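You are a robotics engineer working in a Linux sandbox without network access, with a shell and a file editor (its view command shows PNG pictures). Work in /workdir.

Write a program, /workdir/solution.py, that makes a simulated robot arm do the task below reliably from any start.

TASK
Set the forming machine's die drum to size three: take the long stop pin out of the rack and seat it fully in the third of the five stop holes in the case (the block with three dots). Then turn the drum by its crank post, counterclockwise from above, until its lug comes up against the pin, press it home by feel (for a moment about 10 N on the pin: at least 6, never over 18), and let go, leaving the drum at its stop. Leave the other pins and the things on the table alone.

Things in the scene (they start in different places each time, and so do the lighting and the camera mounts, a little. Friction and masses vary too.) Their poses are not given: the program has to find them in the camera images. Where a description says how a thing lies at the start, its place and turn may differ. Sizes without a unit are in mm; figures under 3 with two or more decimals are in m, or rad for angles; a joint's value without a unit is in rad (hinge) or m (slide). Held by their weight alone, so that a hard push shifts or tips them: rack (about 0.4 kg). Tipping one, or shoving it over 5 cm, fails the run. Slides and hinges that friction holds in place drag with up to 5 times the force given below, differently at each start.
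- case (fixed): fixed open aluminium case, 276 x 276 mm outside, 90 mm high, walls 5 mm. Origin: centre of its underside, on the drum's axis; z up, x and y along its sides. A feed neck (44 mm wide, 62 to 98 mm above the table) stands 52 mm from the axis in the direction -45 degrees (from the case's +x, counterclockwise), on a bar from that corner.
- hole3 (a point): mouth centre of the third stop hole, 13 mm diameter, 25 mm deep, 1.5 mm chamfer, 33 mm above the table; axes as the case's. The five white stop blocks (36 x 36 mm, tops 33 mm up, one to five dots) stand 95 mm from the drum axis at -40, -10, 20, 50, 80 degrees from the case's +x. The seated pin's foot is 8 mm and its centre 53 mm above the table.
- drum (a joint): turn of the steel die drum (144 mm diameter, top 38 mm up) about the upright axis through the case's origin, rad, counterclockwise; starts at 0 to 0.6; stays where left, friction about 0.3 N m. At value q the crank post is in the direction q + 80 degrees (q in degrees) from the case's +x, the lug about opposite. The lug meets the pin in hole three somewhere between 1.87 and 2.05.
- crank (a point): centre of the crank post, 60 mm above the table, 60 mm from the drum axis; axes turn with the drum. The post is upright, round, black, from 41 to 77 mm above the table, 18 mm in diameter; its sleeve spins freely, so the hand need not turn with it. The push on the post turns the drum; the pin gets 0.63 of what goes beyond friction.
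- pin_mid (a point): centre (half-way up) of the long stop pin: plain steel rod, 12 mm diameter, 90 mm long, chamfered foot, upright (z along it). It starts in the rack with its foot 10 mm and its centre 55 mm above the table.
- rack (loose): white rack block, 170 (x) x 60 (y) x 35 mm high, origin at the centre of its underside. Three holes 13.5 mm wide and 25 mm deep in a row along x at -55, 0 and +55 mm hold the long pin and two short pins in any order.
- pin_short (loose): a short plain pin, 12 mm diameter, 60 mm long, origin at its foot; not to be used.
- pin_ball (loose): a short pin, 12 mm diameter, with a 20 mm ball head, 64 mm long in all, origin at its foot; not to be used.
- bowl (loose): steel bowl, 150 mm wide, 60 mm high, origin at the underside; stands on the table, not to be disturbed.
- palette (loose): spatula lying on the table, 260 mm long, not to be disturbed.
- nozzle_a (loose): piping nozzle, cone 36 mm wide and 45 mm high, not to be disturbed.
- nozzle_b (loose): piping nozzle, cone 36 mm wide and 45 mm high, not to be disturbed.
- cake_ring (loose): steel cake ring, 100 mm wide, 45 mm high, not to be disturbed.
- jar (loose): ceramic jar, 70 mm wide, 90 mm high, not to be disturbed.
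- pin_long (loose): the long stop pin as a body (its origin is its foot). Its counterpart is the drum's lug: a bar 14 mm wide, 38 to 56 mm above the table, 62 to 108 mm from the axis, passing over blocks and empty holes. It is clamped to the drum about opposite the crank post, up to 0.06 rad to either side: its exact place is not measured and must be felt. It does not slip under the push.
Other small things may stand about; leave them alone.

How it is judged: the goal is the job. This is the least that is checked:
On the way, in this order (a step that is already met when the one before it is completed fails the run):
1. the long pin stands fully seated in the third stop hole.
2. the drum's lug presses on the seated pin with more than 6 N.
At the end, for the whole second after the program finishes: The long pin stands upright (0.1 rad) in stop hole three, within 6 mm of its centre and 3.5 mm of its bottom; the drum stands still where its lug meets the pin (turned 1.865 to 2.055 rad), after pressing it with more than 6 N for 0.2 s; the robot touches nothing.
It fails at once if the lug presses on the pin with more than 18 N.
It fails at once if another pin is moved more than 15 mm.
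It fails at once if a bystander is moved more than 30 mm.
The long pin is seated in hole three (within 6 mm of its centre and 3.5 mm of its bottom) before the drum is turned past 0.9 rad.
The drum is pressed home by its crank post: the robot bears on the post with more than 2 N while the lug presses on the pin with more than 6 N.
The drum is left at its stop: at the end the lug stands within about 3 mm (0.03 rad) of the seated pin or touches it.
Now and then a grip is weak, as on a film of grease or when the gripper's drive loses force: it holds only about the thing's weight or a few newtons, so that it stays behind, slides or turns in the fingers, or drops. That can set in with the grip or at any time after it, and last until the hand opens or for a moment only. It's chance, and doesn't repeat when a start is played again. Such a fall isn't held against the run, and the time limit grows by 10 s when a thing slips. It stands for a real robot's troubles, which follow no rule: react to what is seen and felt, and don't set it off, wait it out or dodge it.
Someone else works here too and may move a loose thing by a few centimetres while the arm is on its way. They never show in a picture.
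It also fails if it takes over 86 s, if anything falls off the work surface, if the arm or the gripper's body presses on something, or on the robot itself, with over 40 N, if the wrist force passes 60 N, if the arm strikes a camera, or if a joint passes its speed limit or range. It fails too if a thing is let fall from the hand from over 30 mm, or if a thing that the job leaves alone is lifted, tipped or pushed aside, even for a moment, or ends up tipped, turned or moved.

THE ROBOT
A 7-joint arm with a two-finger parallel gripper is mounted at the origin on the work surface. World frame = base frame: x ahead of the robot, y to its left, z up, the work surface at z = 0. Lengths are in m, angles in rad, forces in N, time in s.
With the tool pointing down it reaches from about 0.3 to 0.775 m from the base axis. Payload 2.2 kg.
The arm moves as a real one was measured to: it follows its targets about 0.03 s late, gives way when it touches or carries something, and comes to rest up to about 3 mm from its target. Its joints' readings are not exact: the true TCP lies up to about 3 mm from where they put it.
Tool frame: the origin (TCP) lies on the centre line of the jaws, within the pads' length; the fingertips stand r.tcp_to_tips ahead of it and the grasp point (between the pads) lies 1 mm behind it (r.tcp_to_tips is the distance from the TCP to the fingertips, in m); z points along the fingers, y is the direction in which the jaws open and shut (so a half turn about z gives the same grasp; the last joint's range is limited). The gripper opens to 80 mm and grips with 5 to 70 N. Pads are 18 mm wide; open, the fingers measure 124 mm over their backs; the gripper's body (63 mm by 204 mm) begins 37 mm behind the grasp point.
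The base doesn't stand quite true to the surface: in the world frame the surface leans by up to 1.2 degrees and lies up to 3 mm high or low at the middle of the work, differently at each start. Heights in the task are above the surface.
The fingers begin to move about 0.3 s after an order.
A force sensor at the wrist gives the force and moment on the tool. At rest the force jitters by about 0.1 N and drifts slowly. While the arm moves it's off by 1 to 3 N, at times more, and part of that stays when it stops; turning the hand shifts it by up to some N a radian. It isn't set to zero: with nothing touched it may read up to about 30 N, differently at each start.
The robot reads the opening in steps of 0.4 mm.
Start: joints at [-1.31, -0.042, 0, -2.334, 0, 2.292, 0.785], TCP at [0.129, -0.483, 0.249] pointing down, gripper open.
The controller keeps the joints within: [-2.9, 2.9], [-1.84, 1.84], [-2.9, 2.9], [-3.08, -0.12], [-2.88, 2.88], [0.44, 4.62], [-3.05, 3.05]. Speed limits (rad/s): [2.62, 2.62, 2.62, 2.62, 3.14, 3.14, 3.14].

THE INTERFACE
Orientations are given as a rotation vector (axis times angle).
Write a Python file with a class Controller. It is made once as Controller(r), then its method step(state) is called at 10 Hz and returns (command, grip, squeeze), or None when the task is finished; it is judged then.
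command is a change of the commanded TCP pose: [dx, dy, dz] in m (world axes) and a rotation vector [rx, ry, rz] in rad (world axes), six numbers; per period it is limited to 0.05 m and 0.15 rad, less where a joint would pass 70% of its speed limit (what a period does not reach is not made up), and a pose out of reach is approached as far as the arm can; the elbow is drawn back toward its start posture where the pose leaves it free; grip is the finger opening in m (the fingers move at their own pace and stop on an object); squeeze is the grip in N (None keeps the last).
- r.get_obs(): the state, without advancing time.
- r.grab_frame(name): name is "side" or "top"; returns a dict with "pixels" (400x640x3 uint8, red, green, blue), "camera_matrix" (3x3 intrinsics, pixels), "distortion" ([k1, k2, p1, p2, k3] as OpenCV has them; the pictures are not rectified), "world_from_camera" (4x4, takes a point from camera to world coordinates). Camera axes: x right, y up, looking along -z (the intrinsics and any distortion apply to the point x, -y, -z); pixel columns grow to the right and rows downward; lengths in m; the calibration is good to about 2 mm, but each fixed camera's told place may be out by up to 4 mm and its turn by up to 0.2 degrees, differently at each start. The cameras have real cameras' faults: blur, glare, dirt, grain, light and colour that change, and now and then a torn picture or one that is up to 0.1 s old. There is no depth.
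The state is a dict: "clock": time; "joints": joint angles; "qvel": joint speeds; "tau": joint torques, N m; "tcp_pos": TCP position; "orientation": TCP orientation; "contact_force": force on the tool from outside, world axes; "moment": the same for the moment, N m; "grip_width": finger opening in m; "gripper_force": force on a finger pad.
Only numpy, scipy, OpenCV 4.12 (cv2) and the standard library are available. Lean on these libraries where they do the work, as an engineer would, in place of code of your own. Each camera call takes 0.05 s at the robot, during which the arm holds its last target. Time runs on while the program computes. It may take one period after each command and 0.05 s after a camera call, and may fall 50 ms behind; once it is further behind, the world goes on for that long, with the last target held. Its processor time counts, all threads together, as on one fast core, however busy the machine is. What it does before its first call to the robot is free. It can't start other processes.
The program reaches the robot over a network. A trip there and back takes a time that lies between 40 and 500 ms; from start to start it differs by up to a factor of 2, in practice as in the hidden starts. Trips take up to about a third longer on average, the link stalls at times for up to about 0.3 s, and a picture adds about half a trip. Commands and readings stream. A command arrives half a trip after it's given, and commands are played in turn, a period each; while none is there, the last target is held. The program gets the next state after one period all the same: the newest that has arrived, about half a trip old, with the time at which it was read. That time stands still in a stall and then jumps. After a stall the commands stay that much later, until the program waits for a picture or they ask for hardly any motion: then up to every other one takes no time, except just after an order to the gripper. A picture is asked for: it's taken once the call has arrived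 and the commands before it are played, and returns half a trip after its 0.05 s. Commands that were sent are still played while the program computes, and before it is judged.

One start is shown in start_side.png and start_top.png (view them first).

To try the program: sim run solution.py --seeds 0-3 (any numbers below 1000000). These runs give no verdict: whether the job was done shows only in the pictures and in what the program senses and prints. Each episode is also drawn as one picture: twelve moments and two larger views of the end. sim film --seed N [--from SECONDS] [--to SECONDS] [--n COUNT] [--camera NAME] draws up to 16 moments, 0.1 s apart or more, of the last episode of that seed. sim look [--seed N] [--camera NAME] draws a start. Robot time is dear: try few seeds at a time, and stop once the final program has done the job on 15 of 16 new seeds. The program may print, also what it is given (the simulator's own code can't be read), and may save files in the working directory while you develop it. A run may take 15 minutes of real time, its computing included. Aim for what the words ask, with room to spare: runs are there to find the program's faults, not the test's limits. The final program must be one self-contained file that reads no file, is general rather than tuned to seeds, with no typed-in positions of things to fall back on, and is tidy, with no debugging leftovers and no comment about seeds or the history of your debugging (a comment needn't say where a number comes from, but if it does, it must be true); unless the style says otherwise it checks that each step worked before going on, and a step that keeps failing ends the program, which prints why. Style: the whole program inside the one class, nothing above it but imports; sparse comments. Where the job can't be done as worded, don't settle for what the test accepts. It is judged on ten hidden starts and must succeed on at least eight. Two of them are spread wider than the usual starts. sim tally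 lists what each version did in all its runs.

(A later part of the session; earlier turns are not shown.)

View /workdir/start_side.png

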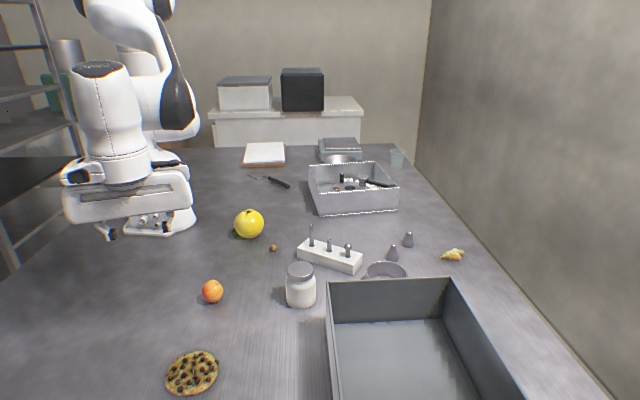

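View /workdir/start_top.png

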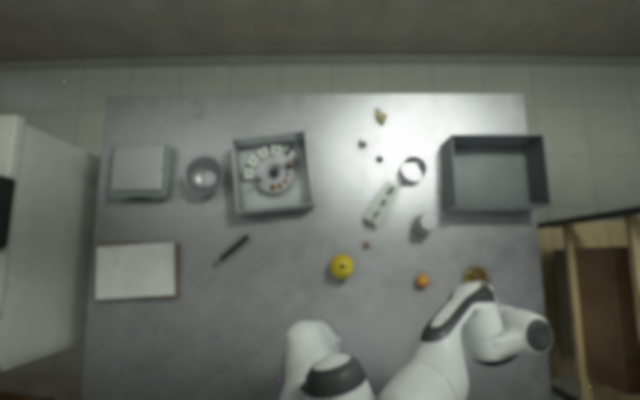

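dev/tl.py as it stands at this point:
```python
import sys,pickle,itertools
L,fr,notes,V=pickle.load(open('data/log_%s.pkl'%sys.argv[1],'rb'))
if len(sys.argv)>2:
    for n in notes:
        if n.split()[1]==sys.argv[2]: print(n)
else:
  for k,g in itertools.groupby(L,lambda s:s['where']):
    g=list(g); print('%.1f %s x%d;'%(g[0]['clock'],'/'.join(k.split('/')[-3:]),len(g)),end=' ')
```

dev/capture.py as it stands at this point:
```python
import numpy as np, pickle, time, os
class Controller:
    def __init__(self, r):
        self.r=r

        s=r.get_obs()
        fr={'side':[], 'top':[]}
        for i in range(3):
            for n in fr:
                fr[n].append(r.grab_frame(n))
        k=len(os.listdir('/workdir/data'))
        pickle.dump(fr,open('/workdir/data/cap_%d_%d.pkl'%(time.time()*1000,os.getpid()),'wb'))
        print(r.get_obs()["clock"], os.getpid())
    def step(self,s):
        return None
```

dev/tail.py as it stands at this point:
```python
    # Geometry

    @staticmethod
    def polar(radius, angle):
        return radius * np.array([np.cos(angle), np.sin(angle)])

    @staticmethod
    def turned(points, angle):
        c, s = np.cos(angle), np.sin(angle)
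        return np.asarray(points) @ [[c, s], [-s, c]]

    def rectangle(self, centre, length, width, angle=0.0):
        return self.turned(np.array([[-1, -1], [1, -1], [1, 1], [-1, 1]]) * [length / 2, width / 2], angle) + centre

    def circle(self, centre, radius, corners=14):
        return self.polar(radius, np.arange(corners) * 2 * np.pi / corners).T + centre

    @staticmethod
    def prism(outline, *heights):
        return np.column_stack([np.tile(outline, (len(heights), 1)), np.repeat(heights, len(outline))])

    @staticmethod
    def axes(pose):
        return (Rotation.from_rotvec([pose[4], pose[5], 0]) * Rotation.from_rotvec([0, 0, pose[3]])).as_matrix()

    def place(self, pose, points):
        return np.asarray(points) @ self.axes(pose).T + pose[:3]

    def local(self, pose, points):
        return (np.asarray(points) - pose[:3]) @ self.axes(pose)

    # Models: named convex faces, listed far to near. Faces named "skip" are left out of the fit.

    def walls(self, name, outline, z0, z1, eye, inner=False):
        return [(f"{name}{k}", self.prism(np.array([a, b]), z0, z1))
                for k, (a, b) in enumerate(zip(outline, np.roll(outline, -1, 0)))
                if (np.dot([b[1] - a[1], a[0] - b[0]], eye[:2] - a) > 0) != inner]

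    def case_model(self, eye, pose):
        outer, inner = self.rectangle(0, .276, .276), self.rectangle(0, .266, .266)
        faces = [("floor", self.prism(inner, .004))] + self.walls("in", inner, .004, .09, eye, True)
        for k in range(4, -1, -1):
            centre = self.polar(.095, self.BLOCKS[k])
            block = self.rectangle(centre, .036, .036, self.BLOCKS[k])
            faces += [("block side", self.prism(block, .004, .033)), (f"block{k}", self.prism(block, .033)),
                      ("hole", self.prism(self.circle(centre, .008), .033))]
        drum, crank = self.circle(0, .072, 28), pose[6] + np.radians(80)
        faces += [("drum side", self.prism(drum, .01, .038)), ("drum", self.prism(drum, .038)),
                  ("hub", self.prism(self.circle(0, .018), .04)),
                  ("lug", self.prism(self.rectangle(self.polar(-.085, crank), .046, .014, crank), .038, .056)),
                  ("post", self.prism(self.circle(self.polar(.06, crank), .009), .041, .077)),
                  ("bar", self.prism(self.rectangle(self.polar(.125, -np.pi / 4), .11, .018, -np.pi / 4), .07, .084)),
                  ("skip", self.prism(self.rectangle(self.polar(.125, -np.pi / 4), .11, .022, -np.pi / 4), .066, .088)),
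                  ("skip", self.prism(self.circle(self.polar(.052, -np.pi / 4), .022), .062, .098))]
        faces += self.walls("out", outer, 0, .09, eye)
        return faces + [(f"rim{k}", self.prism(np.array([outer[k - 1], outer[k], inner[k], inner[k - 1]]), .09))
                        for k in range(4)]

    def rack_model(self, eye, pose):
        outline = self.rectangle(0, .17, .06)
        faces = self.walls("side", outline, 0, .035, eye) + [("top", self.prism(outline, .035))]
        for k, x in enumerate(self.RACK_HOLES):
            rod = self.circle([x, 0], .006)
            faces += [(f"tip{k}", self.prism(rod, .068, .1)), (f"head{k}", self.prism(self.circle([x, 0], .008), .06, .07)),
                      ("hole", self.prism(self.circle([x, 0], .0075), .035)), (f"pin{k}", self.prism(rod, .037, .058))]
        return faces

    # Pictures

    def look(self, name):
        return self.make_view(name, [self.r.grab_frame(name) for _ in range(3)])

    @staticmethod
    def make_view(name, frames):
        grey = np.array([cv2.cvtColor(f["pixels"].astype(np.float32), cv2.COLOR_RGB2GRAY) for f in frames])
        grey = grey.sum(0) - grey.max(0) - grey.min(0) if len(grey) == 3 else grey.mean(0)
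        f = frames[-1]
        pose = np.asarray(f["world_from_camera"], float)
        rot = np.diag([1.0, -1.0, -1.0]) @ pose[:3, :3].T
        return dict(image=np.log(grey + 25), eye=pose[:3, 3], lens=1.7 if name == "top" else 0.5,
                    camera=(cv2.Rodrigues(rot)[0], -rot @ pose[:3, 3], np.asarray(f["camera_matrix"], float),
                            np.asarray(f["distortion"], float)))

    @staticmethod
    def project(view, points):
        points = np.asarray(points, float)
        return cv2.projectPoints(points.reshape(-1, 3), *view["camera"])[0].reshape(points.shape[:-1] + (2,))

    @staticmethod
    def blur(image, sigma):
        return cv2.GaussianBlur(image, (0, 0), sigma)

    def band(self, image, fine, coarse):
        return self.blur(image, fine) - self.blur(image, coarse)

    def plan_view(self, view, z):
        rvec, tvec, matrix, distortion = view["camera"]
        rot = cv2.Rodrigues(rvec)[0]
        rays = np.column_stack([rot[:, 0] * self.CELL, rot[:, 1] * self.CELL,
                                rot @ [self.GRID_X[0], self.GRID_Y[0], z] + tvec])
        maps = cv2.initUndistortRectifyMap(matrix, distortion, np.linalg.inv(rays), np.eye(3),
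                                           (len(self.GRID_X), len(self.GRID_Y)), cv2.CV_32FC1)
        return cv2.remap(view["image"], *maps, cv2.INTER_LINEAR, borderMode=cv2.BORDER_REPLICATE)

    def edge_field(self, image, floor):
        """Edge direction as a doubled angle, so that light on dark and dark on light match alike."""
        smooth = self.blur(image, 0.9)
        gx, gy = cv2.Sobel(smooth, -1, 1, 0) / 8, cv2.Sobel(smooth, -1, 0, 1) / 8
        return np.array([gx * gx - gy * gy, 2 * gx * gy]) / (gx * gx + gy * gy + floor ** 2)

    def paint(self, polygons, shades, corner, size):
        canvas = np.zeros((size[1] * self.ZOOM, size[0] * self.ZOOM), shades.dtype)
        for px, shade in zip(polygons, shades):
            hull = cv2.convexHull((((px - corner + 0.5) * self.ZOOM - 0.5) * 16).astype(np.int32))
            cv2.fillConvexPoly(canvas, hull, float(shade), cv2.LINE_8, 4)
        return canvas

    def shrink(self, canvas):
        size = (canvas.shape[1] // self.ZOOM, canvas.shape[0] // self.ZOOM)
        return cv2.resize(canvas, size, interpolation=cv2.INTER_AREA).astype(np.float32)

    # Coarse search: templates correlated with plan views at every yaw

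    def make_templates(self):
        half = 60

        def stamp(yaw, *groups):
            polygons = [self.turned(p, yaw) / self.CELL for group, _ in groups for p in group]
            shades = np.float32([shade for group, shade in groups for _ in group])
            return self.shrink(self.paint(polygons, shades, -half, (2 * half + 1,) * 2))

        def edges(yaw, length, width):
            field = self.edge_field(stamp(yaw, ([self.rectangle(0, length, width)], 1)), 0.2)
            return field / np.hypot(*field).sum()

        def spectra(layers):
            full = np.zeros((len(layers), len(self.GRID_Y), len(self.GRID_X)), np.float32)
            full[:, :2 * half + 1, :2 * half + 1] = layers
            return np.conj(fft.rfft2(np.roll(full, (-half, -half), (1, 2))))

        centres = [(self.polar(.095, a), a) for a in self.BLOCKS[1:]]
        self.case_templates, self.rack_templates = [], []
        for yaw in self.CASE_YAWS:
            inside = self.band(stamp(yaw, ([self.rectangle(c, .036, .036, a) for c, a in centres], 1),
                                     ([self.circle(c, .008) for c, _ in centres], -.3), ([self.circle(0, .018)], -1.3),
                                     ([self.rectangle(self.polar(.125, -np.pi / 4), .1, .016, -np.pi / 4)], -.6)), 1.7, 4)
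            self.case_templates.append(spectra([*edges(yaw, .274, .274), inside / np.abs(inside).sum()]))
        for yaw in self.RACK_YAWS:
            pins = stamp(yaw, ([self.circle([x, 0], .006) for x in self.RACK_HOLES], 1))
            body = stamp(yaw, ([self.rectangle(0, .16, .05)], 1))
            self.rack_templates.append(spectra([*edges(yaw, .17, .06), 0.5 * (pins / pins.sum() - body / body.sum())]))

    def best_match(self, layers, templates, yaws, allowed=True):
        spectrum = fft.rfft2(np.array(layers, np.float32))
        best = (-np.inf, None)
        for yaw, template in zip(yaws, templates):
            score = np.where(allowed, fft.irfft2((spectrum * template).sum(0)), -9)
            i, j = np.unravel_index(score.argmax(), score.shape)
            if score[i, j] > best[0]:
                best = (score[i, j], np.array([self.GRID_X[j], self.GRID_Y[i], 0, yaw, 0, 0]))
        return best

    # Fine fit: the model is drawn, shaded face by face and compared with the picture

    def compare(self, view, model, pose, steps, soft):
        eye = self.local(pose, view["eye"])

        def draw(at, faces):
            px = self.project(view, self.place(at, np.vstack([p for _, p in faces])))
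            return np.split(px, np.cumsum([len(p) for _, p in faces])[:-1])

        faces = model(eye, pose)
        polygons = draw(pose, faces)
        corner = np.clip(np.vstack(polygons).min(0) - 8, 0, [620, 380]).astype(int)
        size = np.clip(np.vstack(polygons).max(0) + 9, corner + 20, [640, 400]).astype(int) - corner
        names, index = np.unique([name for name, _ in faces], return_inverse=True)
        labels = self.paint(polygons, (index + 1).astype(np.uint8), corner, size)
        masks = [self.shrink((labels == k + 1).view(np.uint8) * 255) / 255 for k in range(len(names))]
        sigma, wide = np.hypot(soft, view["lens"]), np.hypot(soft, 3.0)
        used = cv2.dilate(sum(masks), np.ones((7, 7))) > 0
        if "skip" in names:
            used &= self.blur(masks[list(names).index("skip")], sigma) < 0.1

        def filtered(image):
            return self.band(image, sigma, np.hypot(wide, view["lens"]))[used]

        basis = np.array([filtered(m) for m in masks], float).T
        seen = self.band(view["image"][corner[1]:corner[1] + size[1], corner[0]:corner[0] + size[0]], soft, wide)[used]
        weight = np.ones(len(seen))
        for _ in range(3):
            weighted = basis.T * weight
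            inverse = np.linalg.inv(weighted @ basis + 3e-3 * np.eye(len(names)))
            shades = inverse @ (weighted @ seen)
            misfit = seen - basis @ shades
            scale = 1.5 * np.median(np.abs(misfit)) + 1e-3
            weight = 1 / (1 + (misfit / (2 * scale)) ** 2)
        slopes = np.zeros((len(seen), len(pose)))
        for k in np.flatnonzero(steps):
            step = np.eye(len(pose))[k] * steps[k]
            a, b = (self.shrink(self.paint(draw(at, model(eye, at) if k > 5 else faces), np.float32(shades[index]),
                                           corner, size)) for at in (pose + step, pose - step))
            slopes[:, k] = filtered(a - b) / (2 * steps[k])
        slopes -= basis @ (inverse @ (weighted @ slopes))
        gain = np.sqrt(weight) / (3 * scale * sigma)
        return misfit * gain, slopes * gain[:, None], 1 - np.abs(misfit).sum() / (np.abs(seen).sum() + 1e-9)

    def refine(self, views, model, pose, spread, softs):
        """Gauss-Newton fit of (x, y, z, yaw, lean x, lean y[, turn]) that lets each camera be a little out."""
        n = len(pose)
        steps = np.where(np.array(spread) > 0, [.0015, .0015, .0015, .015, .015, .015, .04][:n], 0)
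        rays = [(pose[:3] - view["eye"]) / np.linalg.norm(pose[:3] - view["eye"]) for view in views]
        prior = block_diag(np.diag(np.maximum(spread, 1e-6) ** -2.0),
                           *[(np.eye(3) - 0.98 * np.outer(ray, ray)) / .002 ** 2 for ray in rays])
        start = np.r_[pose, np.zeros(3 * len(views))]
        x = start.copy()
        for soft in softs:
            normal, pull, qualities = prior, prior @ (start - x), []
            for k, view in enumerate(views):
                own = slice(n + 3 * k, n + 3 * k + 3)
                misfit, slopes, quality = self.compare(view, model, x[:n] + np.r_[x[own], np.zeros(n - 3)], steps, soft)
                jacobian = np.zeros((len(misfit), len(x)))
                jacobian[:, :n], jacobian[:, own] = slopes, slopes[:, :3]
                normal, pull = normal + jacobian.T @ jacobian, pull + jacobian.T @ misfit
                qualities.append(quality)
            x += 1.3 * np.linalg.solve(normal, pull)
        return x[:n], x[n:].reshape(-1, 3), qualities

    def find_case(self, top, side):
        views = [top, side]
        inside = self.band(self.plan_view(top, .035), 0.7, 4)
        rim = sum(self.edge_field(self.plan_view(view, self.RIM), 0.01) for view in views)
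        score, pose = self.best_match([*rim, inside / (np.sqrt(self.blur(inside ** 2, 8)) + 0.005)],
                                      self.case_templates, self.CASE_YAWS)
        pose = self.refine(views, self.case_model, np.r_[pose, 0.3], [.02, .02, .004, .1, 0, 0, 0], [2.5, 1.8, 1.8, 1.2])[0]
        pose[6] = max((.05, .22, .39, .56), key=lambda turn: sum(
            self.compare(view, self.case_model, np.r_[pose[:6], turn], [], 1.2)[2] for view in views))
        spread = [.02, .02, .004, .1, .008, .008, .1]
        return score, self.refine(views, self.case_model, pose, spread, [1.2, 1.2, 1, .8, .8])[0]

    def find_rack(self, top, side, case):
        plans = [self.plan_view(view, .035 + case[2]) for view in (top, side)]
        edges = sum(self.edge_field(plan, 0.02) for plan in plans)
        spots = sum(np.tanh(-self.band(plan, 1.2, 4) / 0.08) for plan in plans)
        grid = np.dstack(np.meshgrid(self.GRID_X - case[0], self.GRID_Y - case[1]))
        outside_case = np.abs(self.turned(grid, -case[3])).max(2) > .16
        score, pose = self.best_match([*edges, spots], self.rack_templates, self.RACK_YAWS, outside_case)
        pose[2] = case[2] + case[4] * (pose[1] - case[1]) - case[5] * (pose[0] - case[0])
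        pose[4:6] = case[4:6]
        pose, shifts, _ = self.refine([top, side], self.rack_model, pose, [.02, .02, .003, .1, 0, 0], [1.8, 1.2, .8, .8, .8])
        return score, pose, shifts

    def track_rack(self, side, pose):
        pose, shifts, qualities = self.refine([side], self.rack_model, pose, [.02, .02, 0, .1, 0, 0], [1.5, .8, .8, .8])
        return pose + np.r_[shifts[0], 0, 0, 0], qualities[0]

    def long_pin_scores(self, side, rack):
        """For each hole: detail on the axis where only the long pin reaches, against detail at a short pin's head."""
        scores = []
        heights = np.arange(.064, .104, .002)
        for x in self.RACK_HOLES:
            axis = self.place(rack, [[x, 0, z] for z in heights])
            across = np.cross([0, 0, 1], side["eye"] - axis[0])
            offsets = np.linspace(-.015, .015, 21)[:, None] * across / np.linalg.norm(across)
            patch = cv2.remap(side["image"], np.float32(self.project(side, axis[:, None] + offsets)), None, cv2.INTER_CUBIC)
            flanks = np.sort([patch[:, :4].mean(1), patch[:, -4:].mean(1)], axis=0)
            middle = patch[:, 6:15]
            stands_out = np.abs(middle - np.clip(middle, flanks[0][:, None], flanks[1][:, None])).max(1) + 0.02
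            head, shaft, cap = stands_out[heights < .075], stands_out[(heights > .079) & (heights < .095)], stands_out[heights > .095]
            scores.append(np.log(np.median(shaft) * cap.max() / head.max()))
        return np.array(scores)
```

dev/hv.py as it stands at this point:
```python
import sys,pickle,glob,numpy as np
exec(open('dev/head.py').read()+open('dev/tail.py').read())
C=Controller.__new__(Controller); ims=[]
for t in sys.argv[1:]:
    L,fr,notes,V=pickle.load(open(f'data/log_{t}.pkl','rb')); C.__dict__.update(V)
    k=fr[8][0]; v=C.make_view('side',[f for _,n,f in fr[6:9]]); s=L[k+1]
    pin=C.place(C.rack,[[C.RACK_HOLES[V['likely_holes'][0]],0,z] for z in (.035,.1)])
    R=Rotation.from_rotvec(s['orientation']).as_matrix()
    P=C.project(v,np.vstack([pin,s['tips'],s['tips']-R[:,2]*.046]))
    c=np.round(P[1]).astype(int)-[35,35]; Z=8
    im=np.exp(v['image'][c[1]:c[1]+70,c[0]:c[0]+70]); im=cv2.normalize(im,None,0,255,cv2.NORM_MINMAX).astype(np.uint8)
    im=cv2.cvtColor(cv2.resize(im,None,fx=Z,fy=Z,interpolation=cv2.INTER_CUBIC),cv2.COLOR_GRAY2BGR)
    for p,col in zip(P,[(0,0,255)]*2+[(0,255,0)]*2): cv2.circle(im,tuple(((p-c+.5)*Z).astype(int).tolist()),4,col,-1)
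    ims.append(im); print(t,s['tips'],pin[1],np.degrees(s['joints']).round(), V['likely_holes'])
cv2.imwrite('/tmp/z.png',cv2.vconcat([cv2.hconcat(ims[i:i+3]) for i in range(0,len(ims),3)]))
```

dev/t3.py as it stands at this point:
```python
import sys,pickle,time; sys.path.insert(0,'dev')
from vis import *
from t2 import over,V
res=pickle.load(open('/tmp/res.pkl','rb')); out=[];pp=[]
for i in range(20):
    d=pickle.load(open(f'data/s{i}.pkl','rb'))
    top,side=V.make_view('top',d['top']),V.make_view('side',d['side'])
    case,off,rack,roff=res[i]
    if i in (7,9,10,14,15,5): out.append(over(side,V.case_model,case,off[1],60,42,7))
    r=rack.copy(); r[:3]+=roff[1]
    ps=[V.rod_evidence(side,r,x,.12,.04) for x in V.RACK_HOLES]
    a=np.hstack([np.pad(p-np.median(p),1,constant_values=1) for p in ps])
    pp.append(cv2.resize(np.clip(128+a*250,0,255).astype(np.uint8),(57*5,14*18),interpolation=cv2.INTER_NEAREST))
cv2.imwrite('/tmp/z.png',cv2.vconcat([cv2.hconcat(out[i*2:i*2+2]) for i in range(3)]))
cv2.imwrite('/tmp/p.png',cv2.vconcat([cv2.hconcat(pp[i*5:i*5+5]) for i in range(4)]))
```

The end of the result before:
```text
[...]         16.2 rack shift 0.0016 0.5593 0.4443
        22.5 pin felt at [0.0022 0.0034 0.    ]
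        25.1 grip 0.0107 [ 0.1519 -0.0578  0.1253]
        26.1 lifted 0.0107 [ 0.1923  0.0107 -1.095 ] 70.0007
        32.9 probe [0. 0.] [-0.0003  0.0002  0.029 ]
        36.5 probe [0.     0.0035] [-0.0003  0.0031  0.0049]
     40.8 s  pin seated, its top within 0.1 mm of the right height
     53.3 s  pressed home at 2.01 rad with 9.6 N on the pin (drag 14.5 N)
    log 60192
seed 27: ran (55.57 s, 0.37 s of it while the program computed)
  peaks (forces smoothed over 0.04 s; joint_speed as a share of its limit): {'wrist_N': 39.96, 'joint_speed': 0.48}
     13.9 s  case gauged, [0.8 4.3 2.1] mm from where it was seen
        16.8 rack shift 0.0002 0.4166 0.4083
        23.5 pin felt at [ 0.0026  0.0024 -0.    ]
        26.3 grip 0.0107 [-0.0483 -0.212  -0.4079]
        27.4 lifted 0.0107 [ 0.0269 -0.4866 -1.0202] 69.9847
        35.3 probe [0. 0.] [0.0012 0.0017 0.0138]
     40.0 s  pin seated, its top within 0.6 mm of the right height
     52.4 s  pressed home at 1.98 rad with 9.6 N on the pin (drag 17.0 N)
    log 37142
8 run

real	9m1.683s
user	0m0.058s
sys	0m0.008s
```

```bash
cd /workdir; python3 dev/tl.py 97824 q | awk 'NR%3==0'; for t in 97824 60192 37142 96701 39405; do python3 dev/tl.py $t touch; echo; done; python3 - <<'E'
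import pickle,numpy as np
np.set_printoptions(precision=4,suppress=True,linewidth=200)
print(pickle.load(open('data/log_97824.pkl','rb'))[3])
E
ls pics | grep _22
```

```bash
cd /workdir; cp $(ls -t pics/film_*_22.png | head -1) /tmp/f.png
```

View /tmp/f.png

```text
43.5 q 0.1701 -0.0159 0.3739 [0.0004 0.0001] [0.0002 0.    ] [0.308  0.4121 0.0705]
43.8 q 0.3454 -0.035 -0.2463 [0.0006 0.0003] [0.0005 0.0002] [-0.3443 -0.3591 -0.2698]
44.1 q 0.49 -0.0346 -0.0097 [-0.0003  0.0001] [0.0004 0.0003] [ 0.1423  0.0568 -0.1807]
44.4 q 0.6348 -0.0363 0.7236 [-0.0008 -0.0003] [0.0002 0.0002] [-0.0647  0.8268 -0.4992]
44.7 q 0.7898 -0.0382 0.0124 [-0.0014 -0.0012] [-0.0005 -0.0001] [ 0.3519  0.3367 -0.1436]
45.0 q 0.9326 -0.0314 1.237 [-0.001  -0.0005] [-0.001  -0.0005] [-0.9317  0.8155 -0.1113]
45.3 q 1.0743 -0.0256 1.4904 [-0.0004 -0.0003] [-0.0012 -0.0007] [-0.8965  1.3857  0.2348]
45.6 q 1.2212 -0.0223 0.6013 [-0.0001 -0.0001] [-0.0013 -0.0007] [-0.4504  0.4813 -0.2637]
45.9 q 1.3686 -0.0179 1.0723 [-0.0001 -0.    ] [-0.0013 -0.0008] [-0.8737  0.8962  0.0177]
46.2 q 1.4875 -0.0124 0.4969 [0.0001 0.    ] [-0.0013 -0.0008] [-0.3991  0.7582 -0.3039]
46.5 q 1.5605 -0.0055 0.9752 [ 0.0003 -0.0001] [-0.0011 -0.0008] [-0.937   0.6247  0.0196]
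46.8 q 1.6105 -0.0052 0.9906 [-0. -0.] [-0.0012 -0.0008] [-0.9818  0.6518 -0.0465]
47.1 q 1.6551 -0.0032 1.0984 [-0.0001 -0.    ] [-0.0012 -0.0008] [-1.1133  0.5061  0.1503]
47.4 q 1.6985 -0.0019 1.1313 [ 0.0001 -0.    ] [-0.0012 -0.0008] [-1.1921  0.7907  0.1275]
47.7 q 1.7427 -0.0011 1.1879 [0.0001 0.    ] [-0.0011 -0.0008] [-1.2144  0.1533  0.0127]
48.0 q 1.7871 -0.0006 0.8354 [0. 0.] [-0.0011 -0.0008] [-0.9513  0.635  -0.1062]
48.3 q 1.8314 0.0001 0.7404 [0. 0.] [-0.0011 -0.0008] [-0.848   0.4247 -0.3959]
48.6 q 1.8757 0.0005 1.3715 [0. 0.] [-0.0011 -0.0008] [-1.4848  0.2623 -0.2906]
48.9 q 1.9212 0.0011 0.8848 [0. 0.] [-0.0011 -0.0008] [-1.0721  0.4805 -0.0227]
49.2 q 1.9641 0.0024 0.9266 [0.0001 0.    ] [-0.001  -0.0007] [-1.1236  0.3936 -0.3331]
49.5 q 2.0084 0.0032 1.4404 [0.0001 0.    ] [-0.001  -0.0007] [-1.7119  0.3921 -0.0248]
49.8 q 2.0528 0.0038 0.9714 [0.0001 0.    ] [-0.001  -0.0007] [-1.2512  0.3986 -0.292 ]
50.1 q 2.0984 0.0039 0.8354 [0.0001 0.    ] [-0.0009 -0.0007] [-1.0633  0.2401 -0.2667]
50.4 q 2.1427 0.0042 1.233 [0.0001 0.    ] [-0.0009 -0.0007] [-1.5276  0.1902  0.0262]
50.7 q 2.1859 0.0057 1.1259 [0.0001 0.    ] [-0.0009 -0.0007] [-1.3319  0.0012 -0.252 ]
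51.0 q 2.2309 0.0059 1.252 [-0.0001  0.    ] [-0.0009 -0.0007] [-1.426  -0.1405 -0.0097]
51.3 q 2.2472 0.026 5.0153 [-0.0002  0.0001] [-0.001  -0.0007] [-4.8698 -1.8112  0.7919]
21.0 touch [ 0.6883 -0.105   0.0837] [-0.0002  0.0004 -0.    ] 0.0141
24.1 touch [ 0.6975 -0.0886  0.0844] [ 0.0012  0.0003 -0.    ] 0.0257

19.4 touch [ 0.5504 -0.2711  0.0831] [0.0001 0.0011 0.    ] 0.0362
22.4 touch [ 0.5648 -0.2589  0.0841] [ 0.0011 -0.0001 -0.    ] 0.0717

20.2 touch [ 0.3933 -0.223   0.0932] [ 0.0002  0.0011 -0.    ] 0.0091
23.4 touch [ 0.4085 -0.2109  0.094 ] [ 0.0012 -0.0002 -0.    ] 0.0156

32.3 touch [ 0.635  -0.1658  0.0866] [-0.0004  0.0011 -0.    ] 0.0162
35.5 touch [ 0.6442 -0.1471  0.0869] [0.0011 0.0004 0.    ] 0.0121

19.2 touch [ 0.4973 -0.2849  0.0881] [-0.0005  0.0011  0.0001] 0.0098
22.2 touch [ 0.4789 -0.278   0.0884] [-0.0011 -0.0005  0.    ] 0.0268

{'case': array([ 0.5902,  0.1021, -0.0046,  1.6914,  0.003 ,  0.0067,  0.4016]), 'seen_case': array([0.5869, 0.0898, 0.0026, 1.6914, 0.003 , 0.0067, 0.4016]), 'rack': array([ 0.6279, -0.1093,  0.0008,  0.2391,  0.003 ,  0.0067]), 'rack_in_side': (array([ 0.6296, -0.0999, -0.0053,  0.2359,  0.003 ,  0.0067]), np.float64(0.41528030819016615)), 'likely_holes': [np.int64(2)], 'overhang': np.float64(0.057900784576732645)}
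film_50_22.png
```

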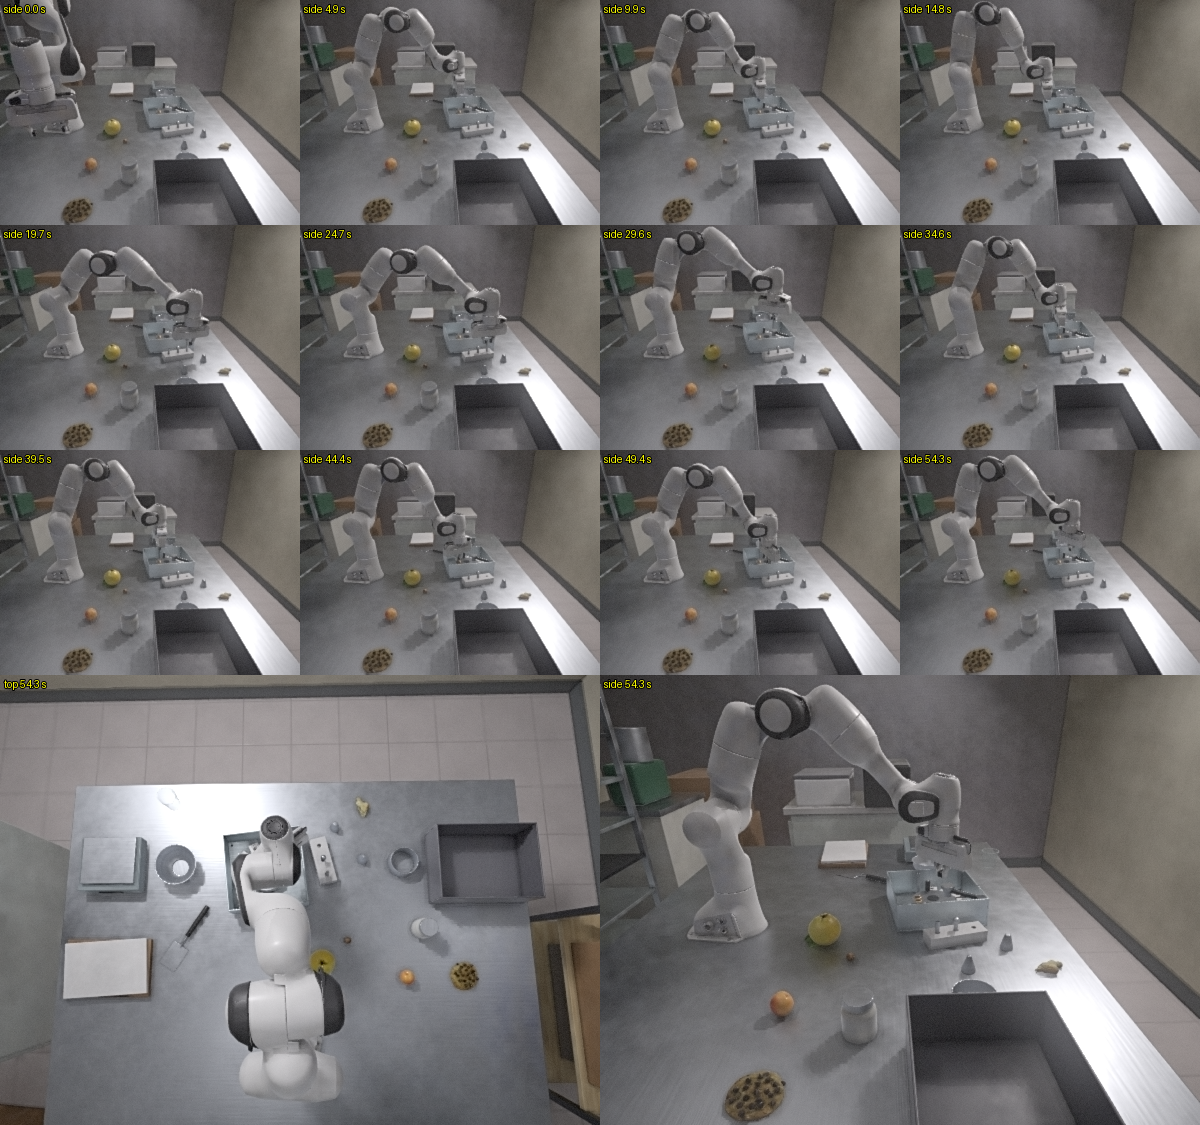

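```bash
cd /workdir; time sim run dev/capture.py --seeds 100-139 | grep -c ran; cat > dev/scenes.py <<'E'
import pickle,glob
def scenes():
    for f in sorted(glob.glob('/workdir/data/s*.pkl'))+sorted(glob.glob('/workdir/data/cap*.pkl')):
        yield f.split('/')[-1][-9:-4],pickle.load(open(f,'rb'))
    for t in '12020 96701 97824 24528 88493 39405 60192 37142'.split():
        fr=pickle.load(open(f'/workdir/data/log_{t}.pkl','rb'))[1]
        yield t,{n:[f for _,m,f in fr[:6] if m==n] for n in ('top','side')}
E
python3 - <<'E'
t=open('/workdir/dev/tail.py').read()
t=t.replace("""    def find_case(self, top, side):""","""    def likeness(self, view, pose):
        \"\"\"Correlation of the picture with the case's white blocks and its black bar and hub.\"\"\"
        faces = self.case_model(self.local(pose, view["eye"]), pose)
        faces = [(name, points) for name, points in faces if name != "skip"]
        polygons = [self.project(view, self.place(pose, points)) for _, points in faces]
        shades = np.float32([1 if name.startswith("block") and name != "block side" else -(name in ("bar", "hub", "lug"))
                             for name, _ in faces])
        corner = np.clip(np.vstack(polygons).min(0), 0, [620, 380]).astype(int)
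        size = np.clip(np.vstack(polygons).max(0), corner + 20, [640, 400]).astype(int) - corner
        drawn = self.band(self.shrink(self.paint(polygons, shades, corner, size)), np.hypot(1.2, view["lens"]), 6)
        seen = self.band(view["image"], 1.2, 6)[corner[1]:corner[1] + size[1], corner[0]:corner[0] + size[0]]
        return np.corrcoef(drawn.ravel(), seen.ravel())[0, 1]

    def find_case(self, top, side):""")
t=t.replace("""        pose = self.refine(views, self.case_model, np.r_[pose, 0.3], [.02""","""        quarters = [np.r_[pose[:3], pose[3] + k * np.pi / 2, 0, 0, 0.3] for k in range(4)]
        self.dbg = np.array([[self.likeness(view, p) for p in quarters] for view in views])
        pose = max(quarters, key=lambda p: sum(self.likeness(view, p) for view in views))
        pose = self.refine(views, self.case_model, pose, [.02""")
open('/workdir/dev/tail.py','w').write(t)
E
cat > dev/t4.py <<'E'
import sys,pickle,glob,numpy as np
sys.path.insert(0,'dev'); from scenes import scenes
exec(open('dev/head.py').read()+open('dev/tail.py').read())
np.set_printoptions(precision=2,suppress=True,linewidth=220,floatmode='fixed',sign=' ')
C=Controller(None); res={}
for n,d in scenes():
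    top,side=C.make_view('top',d['top']),C.make_view('side',d['side'])
    sc,case=C.find_case(top,side); rs,rack,sh=C.find_rack(top,side,case)
    tr=C.track_rack(side,rack+np.r_[sh[1],0,0,0]); ps=C.long_pin_scores(side,tr[0]); s=np.sort(C.dbg.sum(0))
    print(n,'%.2f'%sc,case[:2],'%4.0f'%((np.degrees(case[3])+180)%360-180),C.dbg[0],C.dbg[1],'m %.2f'%(s[3]-s[2]),'| %.2f'%rs,rack[:2],'%4.0f'%np.degrees(rack[3]),'q %.2f pin %.1f'%(tr[1],np.diff(np.sort(ps))[-1]))
    res[n]=case,rack,sh,tr,ps
pickle.dump(res,open('/tmp/res.pkl','wb'))
E
OMP_NUM_THREADS=1 python3 dev/t4.py
```

```text
40
s0 1.70 [ 0.50  0.22]   10 [ 0.46  0.24  0.11  0.10] [ 0.19  0.05 -0.02  0.14] m 0.36 | 2.38 [ 0.60 -0.19]    4 q 0.62 pin 4.2
s1 1.82 [ 0.57  0.19]  -26 [ 0.28  0.21  0.05  0.04] [ 0.36  0.04 -0.04  0.03] m 0.39 | 2.42 [ 0.60 -0.10]   -7 q 0.49 pin 3.4
s10 1.71 [ 0.60  0.06]  -24 [ 0.45  0.21  0.13  0.12] [ 0.48 -0.02 -0.03  0.08] m 0.73 | 2.56 [ 0.42 -0.27]   18 q 0.53 pin 4.9
s11 1.55 [ 0.49  0.12]  -23 [ 0.42  0.24  0.25  0.10] [ 0.48  0.05  0.03  0.09] m 0.61 | 1.91 [ 0.56 -0.20]   39 q 0.39 pin 1.5
s12 2.07 [ 0.43 -0.01]  -12 [ 0.38  0.16  0.17  0.17] [ 0.59  0.08  0.08 -0.01] m 0.72 | 1.75 [ 0.45 -0.35]  -26 q 0.35 pin 4.9
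s13 1.82 [ 0.58  0.11]   -5 [ 0.41  0.33  0.19  0.07] [ 0.24  0.18  0.01 -0.18] m 0.15 | 2.08 [ 0.47 -0.18]    4 q 0.46 pin 4.4
s14 1.79 [ 0.45  0.05]  -18 [ 0.34  0.19  0.18  0.25] [ 0.59 -0.06 -0.05 -0.01] m 0.70 | 2.28 [ 0.41 -0.23]  -15 q 0.57 pin 4.7
s15 1.98 [ 0.50  0.07]  -26 [ 0.39  0.21  0.18  0.25] [ 0.53 -0.05  0.02 -0.00] m 0.67 | 1.56 [ 0.60 -0.22]   14 q 0.52 pin 2.3
s16 2.19 [ 0.56  0.12]   -2 [ 0.53  0.22  0.18  0.17] [ 0.50  0.25  0.15  0.19] m 0.55 | 2.33 [ 0.64 -0.15]   20 q 0.65 pin 4.7
s17 2.24 [ 0.53  0.05]   -0 [ 0.48  0.36  0.18  0.14] [ 0.26  0.11  0.00  0.02] m 0.27 | 2.71 [ 0.50 -0.17]  -11 q 0.56 pin 3.1
s18 1.55 [ 0.54  0.16]   -7 [ 0.43  0.26  0.19  0.19] [ 0.26  0.14 -0.04  0.15] m 0.30 | 1.77 [ 0.47 -0.27]  -30 q 0.60 pin 4.3
s19 2.07 [ 0.50  0.12]   -3 [ 0.46  0.23  0.16  0.17] [ 0.47  0.16 -0.02  0.13] m 0.54 | 2.01 [ 0.40 -0.30]    1 q 0.61 pin 0.7
s2 2.26 [ 0.50  0.09]  -23 [ 0.44  0.28  0.19  0.11] [ 0.17  0.09  0.02 -0.05] m 0.23 | 2.16 [ 0.51 -0.33]  -30 q 0.43 pin 7.8
s3 2.15 [ 0.60  0.02]   15 [ 0.34  0.25  0.09  0.13] [ 0.22  0.26  0.00  0.09] m 0.04 | 2.68 [ 0.47 -0.27]  -31 q 0.43 pin 0.9
s4 1.86 [ 0.47  0.12]   12 [ 0.35  0.22  0.17  0.14] [ 0.40  0.09 -0.00  0.21] m 0.39 | 2.70 [ 0.47 -0.21]   16 q 0.54 pin 2.7
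s5 2.32 [ 0.47  0.02]    3 [ 0.46  0.32  0.15  0.11] [ 0.24  0.13  0.00 -0.08] m 0.25 | 2.20 [ 0.40 -0.29]   23 q 0.39 pin 4.5
s6 1.83 [ 0.51  0.17]  -13 [ 0.45  0.24  0.26  0.16] [ 0.46  0.16 -0.01  0.13] m 0.51 | 1.88 [ 0.50 -0.37]  -14 q 0.21 pin 3.9
s7 1.67 [ 0.53  0.22]    7 [ 0.32  0.27  0.13  0.11] [ 0.07  0.00  0.05  0.09] m 0.12 | 2.14 [ 0.56 -0.19]    0 q 0.47 pin 4.2
s8 1.71 [ 0.61  0.07]    9 [ 0.32  0.20  0.23  0.10] [ 0.50  0.15  0.14  0.14] m 0.44 | 2.06 [ 0.48 -0.24]    2 q 0.37 pin 3.7
s9 1.98 [ 0.51  0.02]    0 [ 0.59  0.36  0.28  0.17] [ 0.37  0.14  0.11 -0.11] m 0.46 | 1.76 [ 0.48 -0.30]   13 q 0.34 pin 4.0
_5430 1.93 [ 0.55  0.20]    2 [ 0.45  0.19  0.16  0.15] [ 0.30  0.06 -0.02  0.28] m 0.33 | 2.10 [ 0.40 -0.33]   -3 q 0.53 pin 2.5
_5424 1.91 [ 0.58  0.15]  -11 [ 0.52  0.24  0.20  0.16] [ 0.51  0.08  0.01  0.21] m 0.66 | 2.45 [ 0.54 -0.21]   15 q 0.60 pin 5.4
_5422 2.04 [ 0.50  0.24]    5 [ 0.53  0.31  0.17  0.11] [ 0.36  0.07  0.15  0.15] m 0.51 | 2.67 [ 0.50 -0.15]   -1 q 0.53 pin 4.0
_5429 1.55 [ 0.57  0.22]   26 [ 0.48  0.23  0.20  0.17] [ 0.47  0.29  0.25  0.16] m 0.44 | 1.52 [ 0.56 -0.19]  -15 q 0.68 pin 4.6
_6463 1.77 [ 0.50  0.12]  -22 [ 0.15  0.07  0.06  0.20] [ 0.10  0.05 -0.01  0.53] m 0.47 | 2.16 [ 0.40 -0.26]  -28 q 0.52 pin 4.5
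_6433 2.05 [ 0.55  0.07]   -7 [ 0.41  0.22  0.23  0.19] [ 0.44  0.11  0.10  0.06] m 0.52 | 1.63 [ 0.42 -0.23]   18 q 0.46 pin 2.8
_6683 1.89 [ 0.48  0.07]   10 [ 0.43  0.30  0.17  0.12] [ 0.23  0.13  0.18 -0.03] m 0.23 | 2.19 [ 0.51 -0.31]   -0 q 0.50 pin 4.8
_6687 1.78 [ 0.57  0.10]   32 [ 0.62  0.30  0.17  0.19] [ 0.53  0.27  0.13  0.31] m 0.58 | 2.33 [ 0.49 -0.23]   -4 q 0.44 pin 0.7
_7409 1.47 [ 0.58  0.10]  105 [ 0.20  0.07  0.06  0.05] [ 0.10 -0.01  0.15  0.05] m 0.09 | 2.37 [ 0.47 -0.24]   -4 q 0.57 pin 4.7
_7442 1.89 [ 0.45  0.13]  -15 [ 0.50  0.22  0.23  0.17] [ 0.40  0.16  0.07  0.09] m 0.52 | 1.53 [ 0.39 -0.29]   19 q 0.42 pin 2.1
_7807 1.79 [ 0.59  0.12]   -4 [ 0.42  0.19  0.10  0.16] [ 0.18  0.22 -0.02  0.20] m 0.19 | 1.73 [ 0.58 -0.17]   21 q 0.56 pin 1.5
_8327 1.81 [ 0.47  0.16]  -17 [ 0.53  0.19  0.25  0.17] [ 0.38  0.14  0.07  0.06] m 0.59 | 2.19 [ 0.49 -0.33]  -32 q 0.40 pin 4.8
_8539 1.82 [ 0.53  0.11]   -9 [ 0.22  0.24  0.05  0.11] [ 0.45  0.12 -0.08  0.18] m 0.31 | 2.67 [ 0.49 -0.23]    7 q 0.52 pin 3.7
_8545 1.84 [ 0.53  0.15]    8 [ 0.52  0.19  0.17  0.12] [ 0.44  0.12  0.12  0.26] m 0.58 | 2.03 [ 0.59 -0.35]   11 q 0.38 pin 0.9
_8848 2.24 [ 0.53 -0.00]  -20 [ 0.47  0.23  0.16  0.11] [ 0.19  0.09  0.02  0.05] m 0.34 | 2.27 [ 0.55 -0.25]  -19 q 0.41 pin 3.2
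_9598 1.86 [ 0.48  0.09]   33 [ 0.23  0.19  0.13  0.15] [ 0.37  0.25  0.01  0.15] m 0.17 | 2.43 [ 0.57 -0.20]   20 q 0.50 pin 4.3
_9698 1.82 [ 0.49  0.20]   27 [ 0.39  0.16  0.09  0.17] [ 0.44  0.26  0.11  0.20] m 0.41 | 1.68 [ 0.44 -0.32]  -17 q 0.47 pin 3.6
_9674 2.23 [ 0.58  0.07]  -12 [ 0.49  0.32  0.19  0.07] [ 0.30  0.14  0.12  0.03] m 0.33 | 2.35 [ 0.43 -0.14]    0 q 0.38 pin 5.9
10074 1.96 [ 0.55  0.24]  -22 [ 0.45  0.23  0.14  0.06] [ 0.27 -0.03  0.07  0.05] m 0.51 | 1.60 [ 0.43 -0.31]   22 q 0.45 pin 5.9
10544 1.97 [ 0.57  0.19]   -3 [ 0.48  0.25  0.25  0.15] [ 0.40  0.20  0.18  0.23] m 0.43 | 2.14 [ 0.43 -0.29]   12 q 0.56 pin 4.7
10826 1.62 [ 0.55  0.02]   -4 [ 0.39  0.22  0.23  0.17] [ 0.33 -0.01  0.04 -0.02] m 0.45 | 1.89 [ 0.52 -0.26]   -6 q 0.36 pin 5.0
10852 1.80 [ 0.55  0.11]  -37 [ 0.29  0.22  0.10  0.10] [ 0.33  0.07  0.14 -0.01] m 0.33 | 2.81 [ 0.49 -0.32]   11 q 0.57 pin 2.4
11243 1.86 [ 0.50  0.09]   12 [ 0.22  0.12  0.08  0.18] [ 0.21  0.09  0.18  0.33] m 0.08 | 2.70 [ 0.41 -0.21]   28 q 0.48 pin 3.4
11695 2.18 [ 0.46  0.04]   -9 [ 0.34  0.29  0.11  0.15] [ 0.54  0.13  0.01 -0.02] m 0.46 | 1.97 [ 0.52 -0.34]   -6 q 0.39 pin 3.4
11924 1.76 [ 0.60  0.21]   33 [ 0.38  0.20  0.27  0.16] [ 0.42  0.28  0.19  0.33] m 0.31 | 1.75 [ 0.55 -0.14]  -18 q 0.67 pin 3.3
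11959 1.82 [ 0.47  0.15]   11 [ 0.30  0.30  0.11  0.06] [ 0.16  0.05 -0.05 -0.11] m 0.10 | 2.24 [ 0.54 -0.17]  -31 q 0.36 pin 1.9
12599 1.62 [ 0.57  0.05]   -3 [ 0.25  0.22  0.06  0.09] [ 0.35  0.27  0.13  0.30] m 0.11 | 1.99 [ 0.56 -0.19]  -32 q 0.46 pin 2.5
12563 1.83 [ 0.59  0.05]   11 [ 0.14  0.19  0.10  0.12] [ 0.39  0.29  0.06  0.19] m 0.05 | 1.97 [ 0.57 -0.23]  -16 q 0.51 pin 2.4
13094 1.71 [ 0.58  0.13]   10 [ 0.31  0.20  0.12  0.10] [ 0.41  0.12  0.02  0.26] m 0.36 | 2.51 [ 0.47 -0.16]    6 q 0.52 pin 1.2
13178 2.28 [ 0.46  0.04]    9 [ 0.47  0.22  0.15  0.19] [ 0.46  0.15  0.03  0.14] m 0.57 | 2.29 [ 0.54 -0.36]  -18 q 0.30 pin 5.0
13638 2.32 [ 0.59 -0.02]   -1 [ 0.53  0.28  0.22  0.15] [ 0.28  0.14  0.20 -0.10] m 0.39 | 2.25 [ 0.40 -0.33]  -37 q 0.49 pin 0.6
13641 1.83 [ 0.56  0.13]   -8 [ 0.44  0.27  0.14  0.15] [ 0.50  0.13 -0.05  0.13] m 0.55 | 2.17 [ 0.53 -0.31]    2 q 0.53 pin 0.7
14187 2.01 [ 0.47  0.16]  119 [ 0.17  0.12  0.05  0.17] [ 0.19  0.13  0.01  0.07] m 0.11 | 2.05 [ 0.48 -0.28]  -13 q 0.62 pin 6.6
14538 1.63 [ 0.55  0.14]   23 [ 0.47  0.25  0.13  0.13] [ 0.11  0.09  0.14 -0.13] m 0.24 | 2.03 [ 0.52 -0.27]   17 q 0.54 pin 4.9
14854 2.10 [ 0.54  0.06]    6 [ 0.47  0.18  0.17  0.20] [ 0.43  0.19  0.04  0.15] m 0.53 | 2.14 [ 0.43 -0.27]    0 q 0.52 pin 4.8
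14867 2.15 [ 0.56  0.12]   37 [ 0.37  0.20  0.09  0.07] [ 0.33  0.21  0.06  0.14] m 0.29 | 2.17 [ 0.43 -0.19]   20 q 0.55 pin 5.0
15462 2.20 [ 0.45  0.07]   -5 [ 0.46  0.29  0.26  0.14] [ 0.54  0.12  0.03  0.21] m 0.59 | 2.30 [ 0.65 -0.20]   22 q 0.53 pin 5.5
15568 1.67 [ 0.60  0.09]  -14 [ 0.19  0.09  0.05  0.18] [ 0.15  0.01  0.11  0.53] m 0.37 | 2.72 [ 0.39 -0.30]  -17 q 0.56 pin 3.7
16080 2.01 [ 0.46  0.03]    1 [ 0.48  0.24  0.12  0.18] [ 0.34  0.07  0.11  0.02] m 0.51 | 2.20 [ 0.56 -0.32]  -31 q 0.36 pin 3.3
16085 1.89 [ 0.51  0.20]  -25 [ 0.24  0.17  0.07  0.08] [ 0.39  0.03 -0.03 -0.03] m 0.42 | 2.40 [ 0.64 -0.18]   18 q 0.62 pin 3.3
12020 1.92 [ 0.52  0.11]  -16 [ 0.44  0.25  0.20  0.16] [ 0.51  0.02  0.08  0.10] m 0.66 | 1.81 [ 0.43 -0.31]  -27 q 0.31 pin 4.2
96701 1.67 [ 0.45  0.07]   15 [ 0.22  0.21  0.11  0.11] [ 0.38  0.15 -0.01  0.11] m 0.25 | 2.00 [ 0.63 -0.15]   22 q 0.55 pin 2.0
97824 1.97 [ 0.59  0.09]    7 [ 0.25  0.11  0.10  0.25] [ 0.18  0.05  0.15  0.35] m 0.16 | 2.46 [ 0.63 -0.11]   13 q 0.41 pin 4.0
24528 2.09 [ 0.49  0.13]  -16 [ 0.32  0.23  0.19  0.18] [ 0.53  0.13  0.05  0.02] m 0.48 | 1.98 [ 0.47 -0.30]   -9 q 0.50 pin 5.3
88493 1.72 [ 0.46  0.09]  -15 [ 0.40  0.31  0.21  0.10] [ 0.30  0.09  0.00  0.13] m 0.30 | 1.68 [ 0.38 -0.27]    2 q 0.44 pin 5.6
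39405 2.17 [ 0.49  0.01]   -4 [ 0.36  0.22  0.09  0.21] [ 0.39  0.29 -0.04  0.15] m 0.24 | 2.10 [ 0.54 -0.24]   24 q 0.51 pin 3.7
60192 1.90 [ 0.60  0.08]   -4 [ 0.46  0.24  0.13  0.16] [ 0.45  0.18  0.04  0.25] m 0.50 | 2.64 [ 0.55 -0.26]   -7 q 0.56 pin 3.6
37142 1.76 [ 0.59  0.11]    0 [ 0.25  0.18  0.09  0.20] [ 0.41  0.19  0.03  0.15] m 0.29 | 1.96 [ 0.45 -0.22]   -9 q 0.42 pin 4.4

real	3m58.347s
user	0m0.050s
sys	0m0.025s
```

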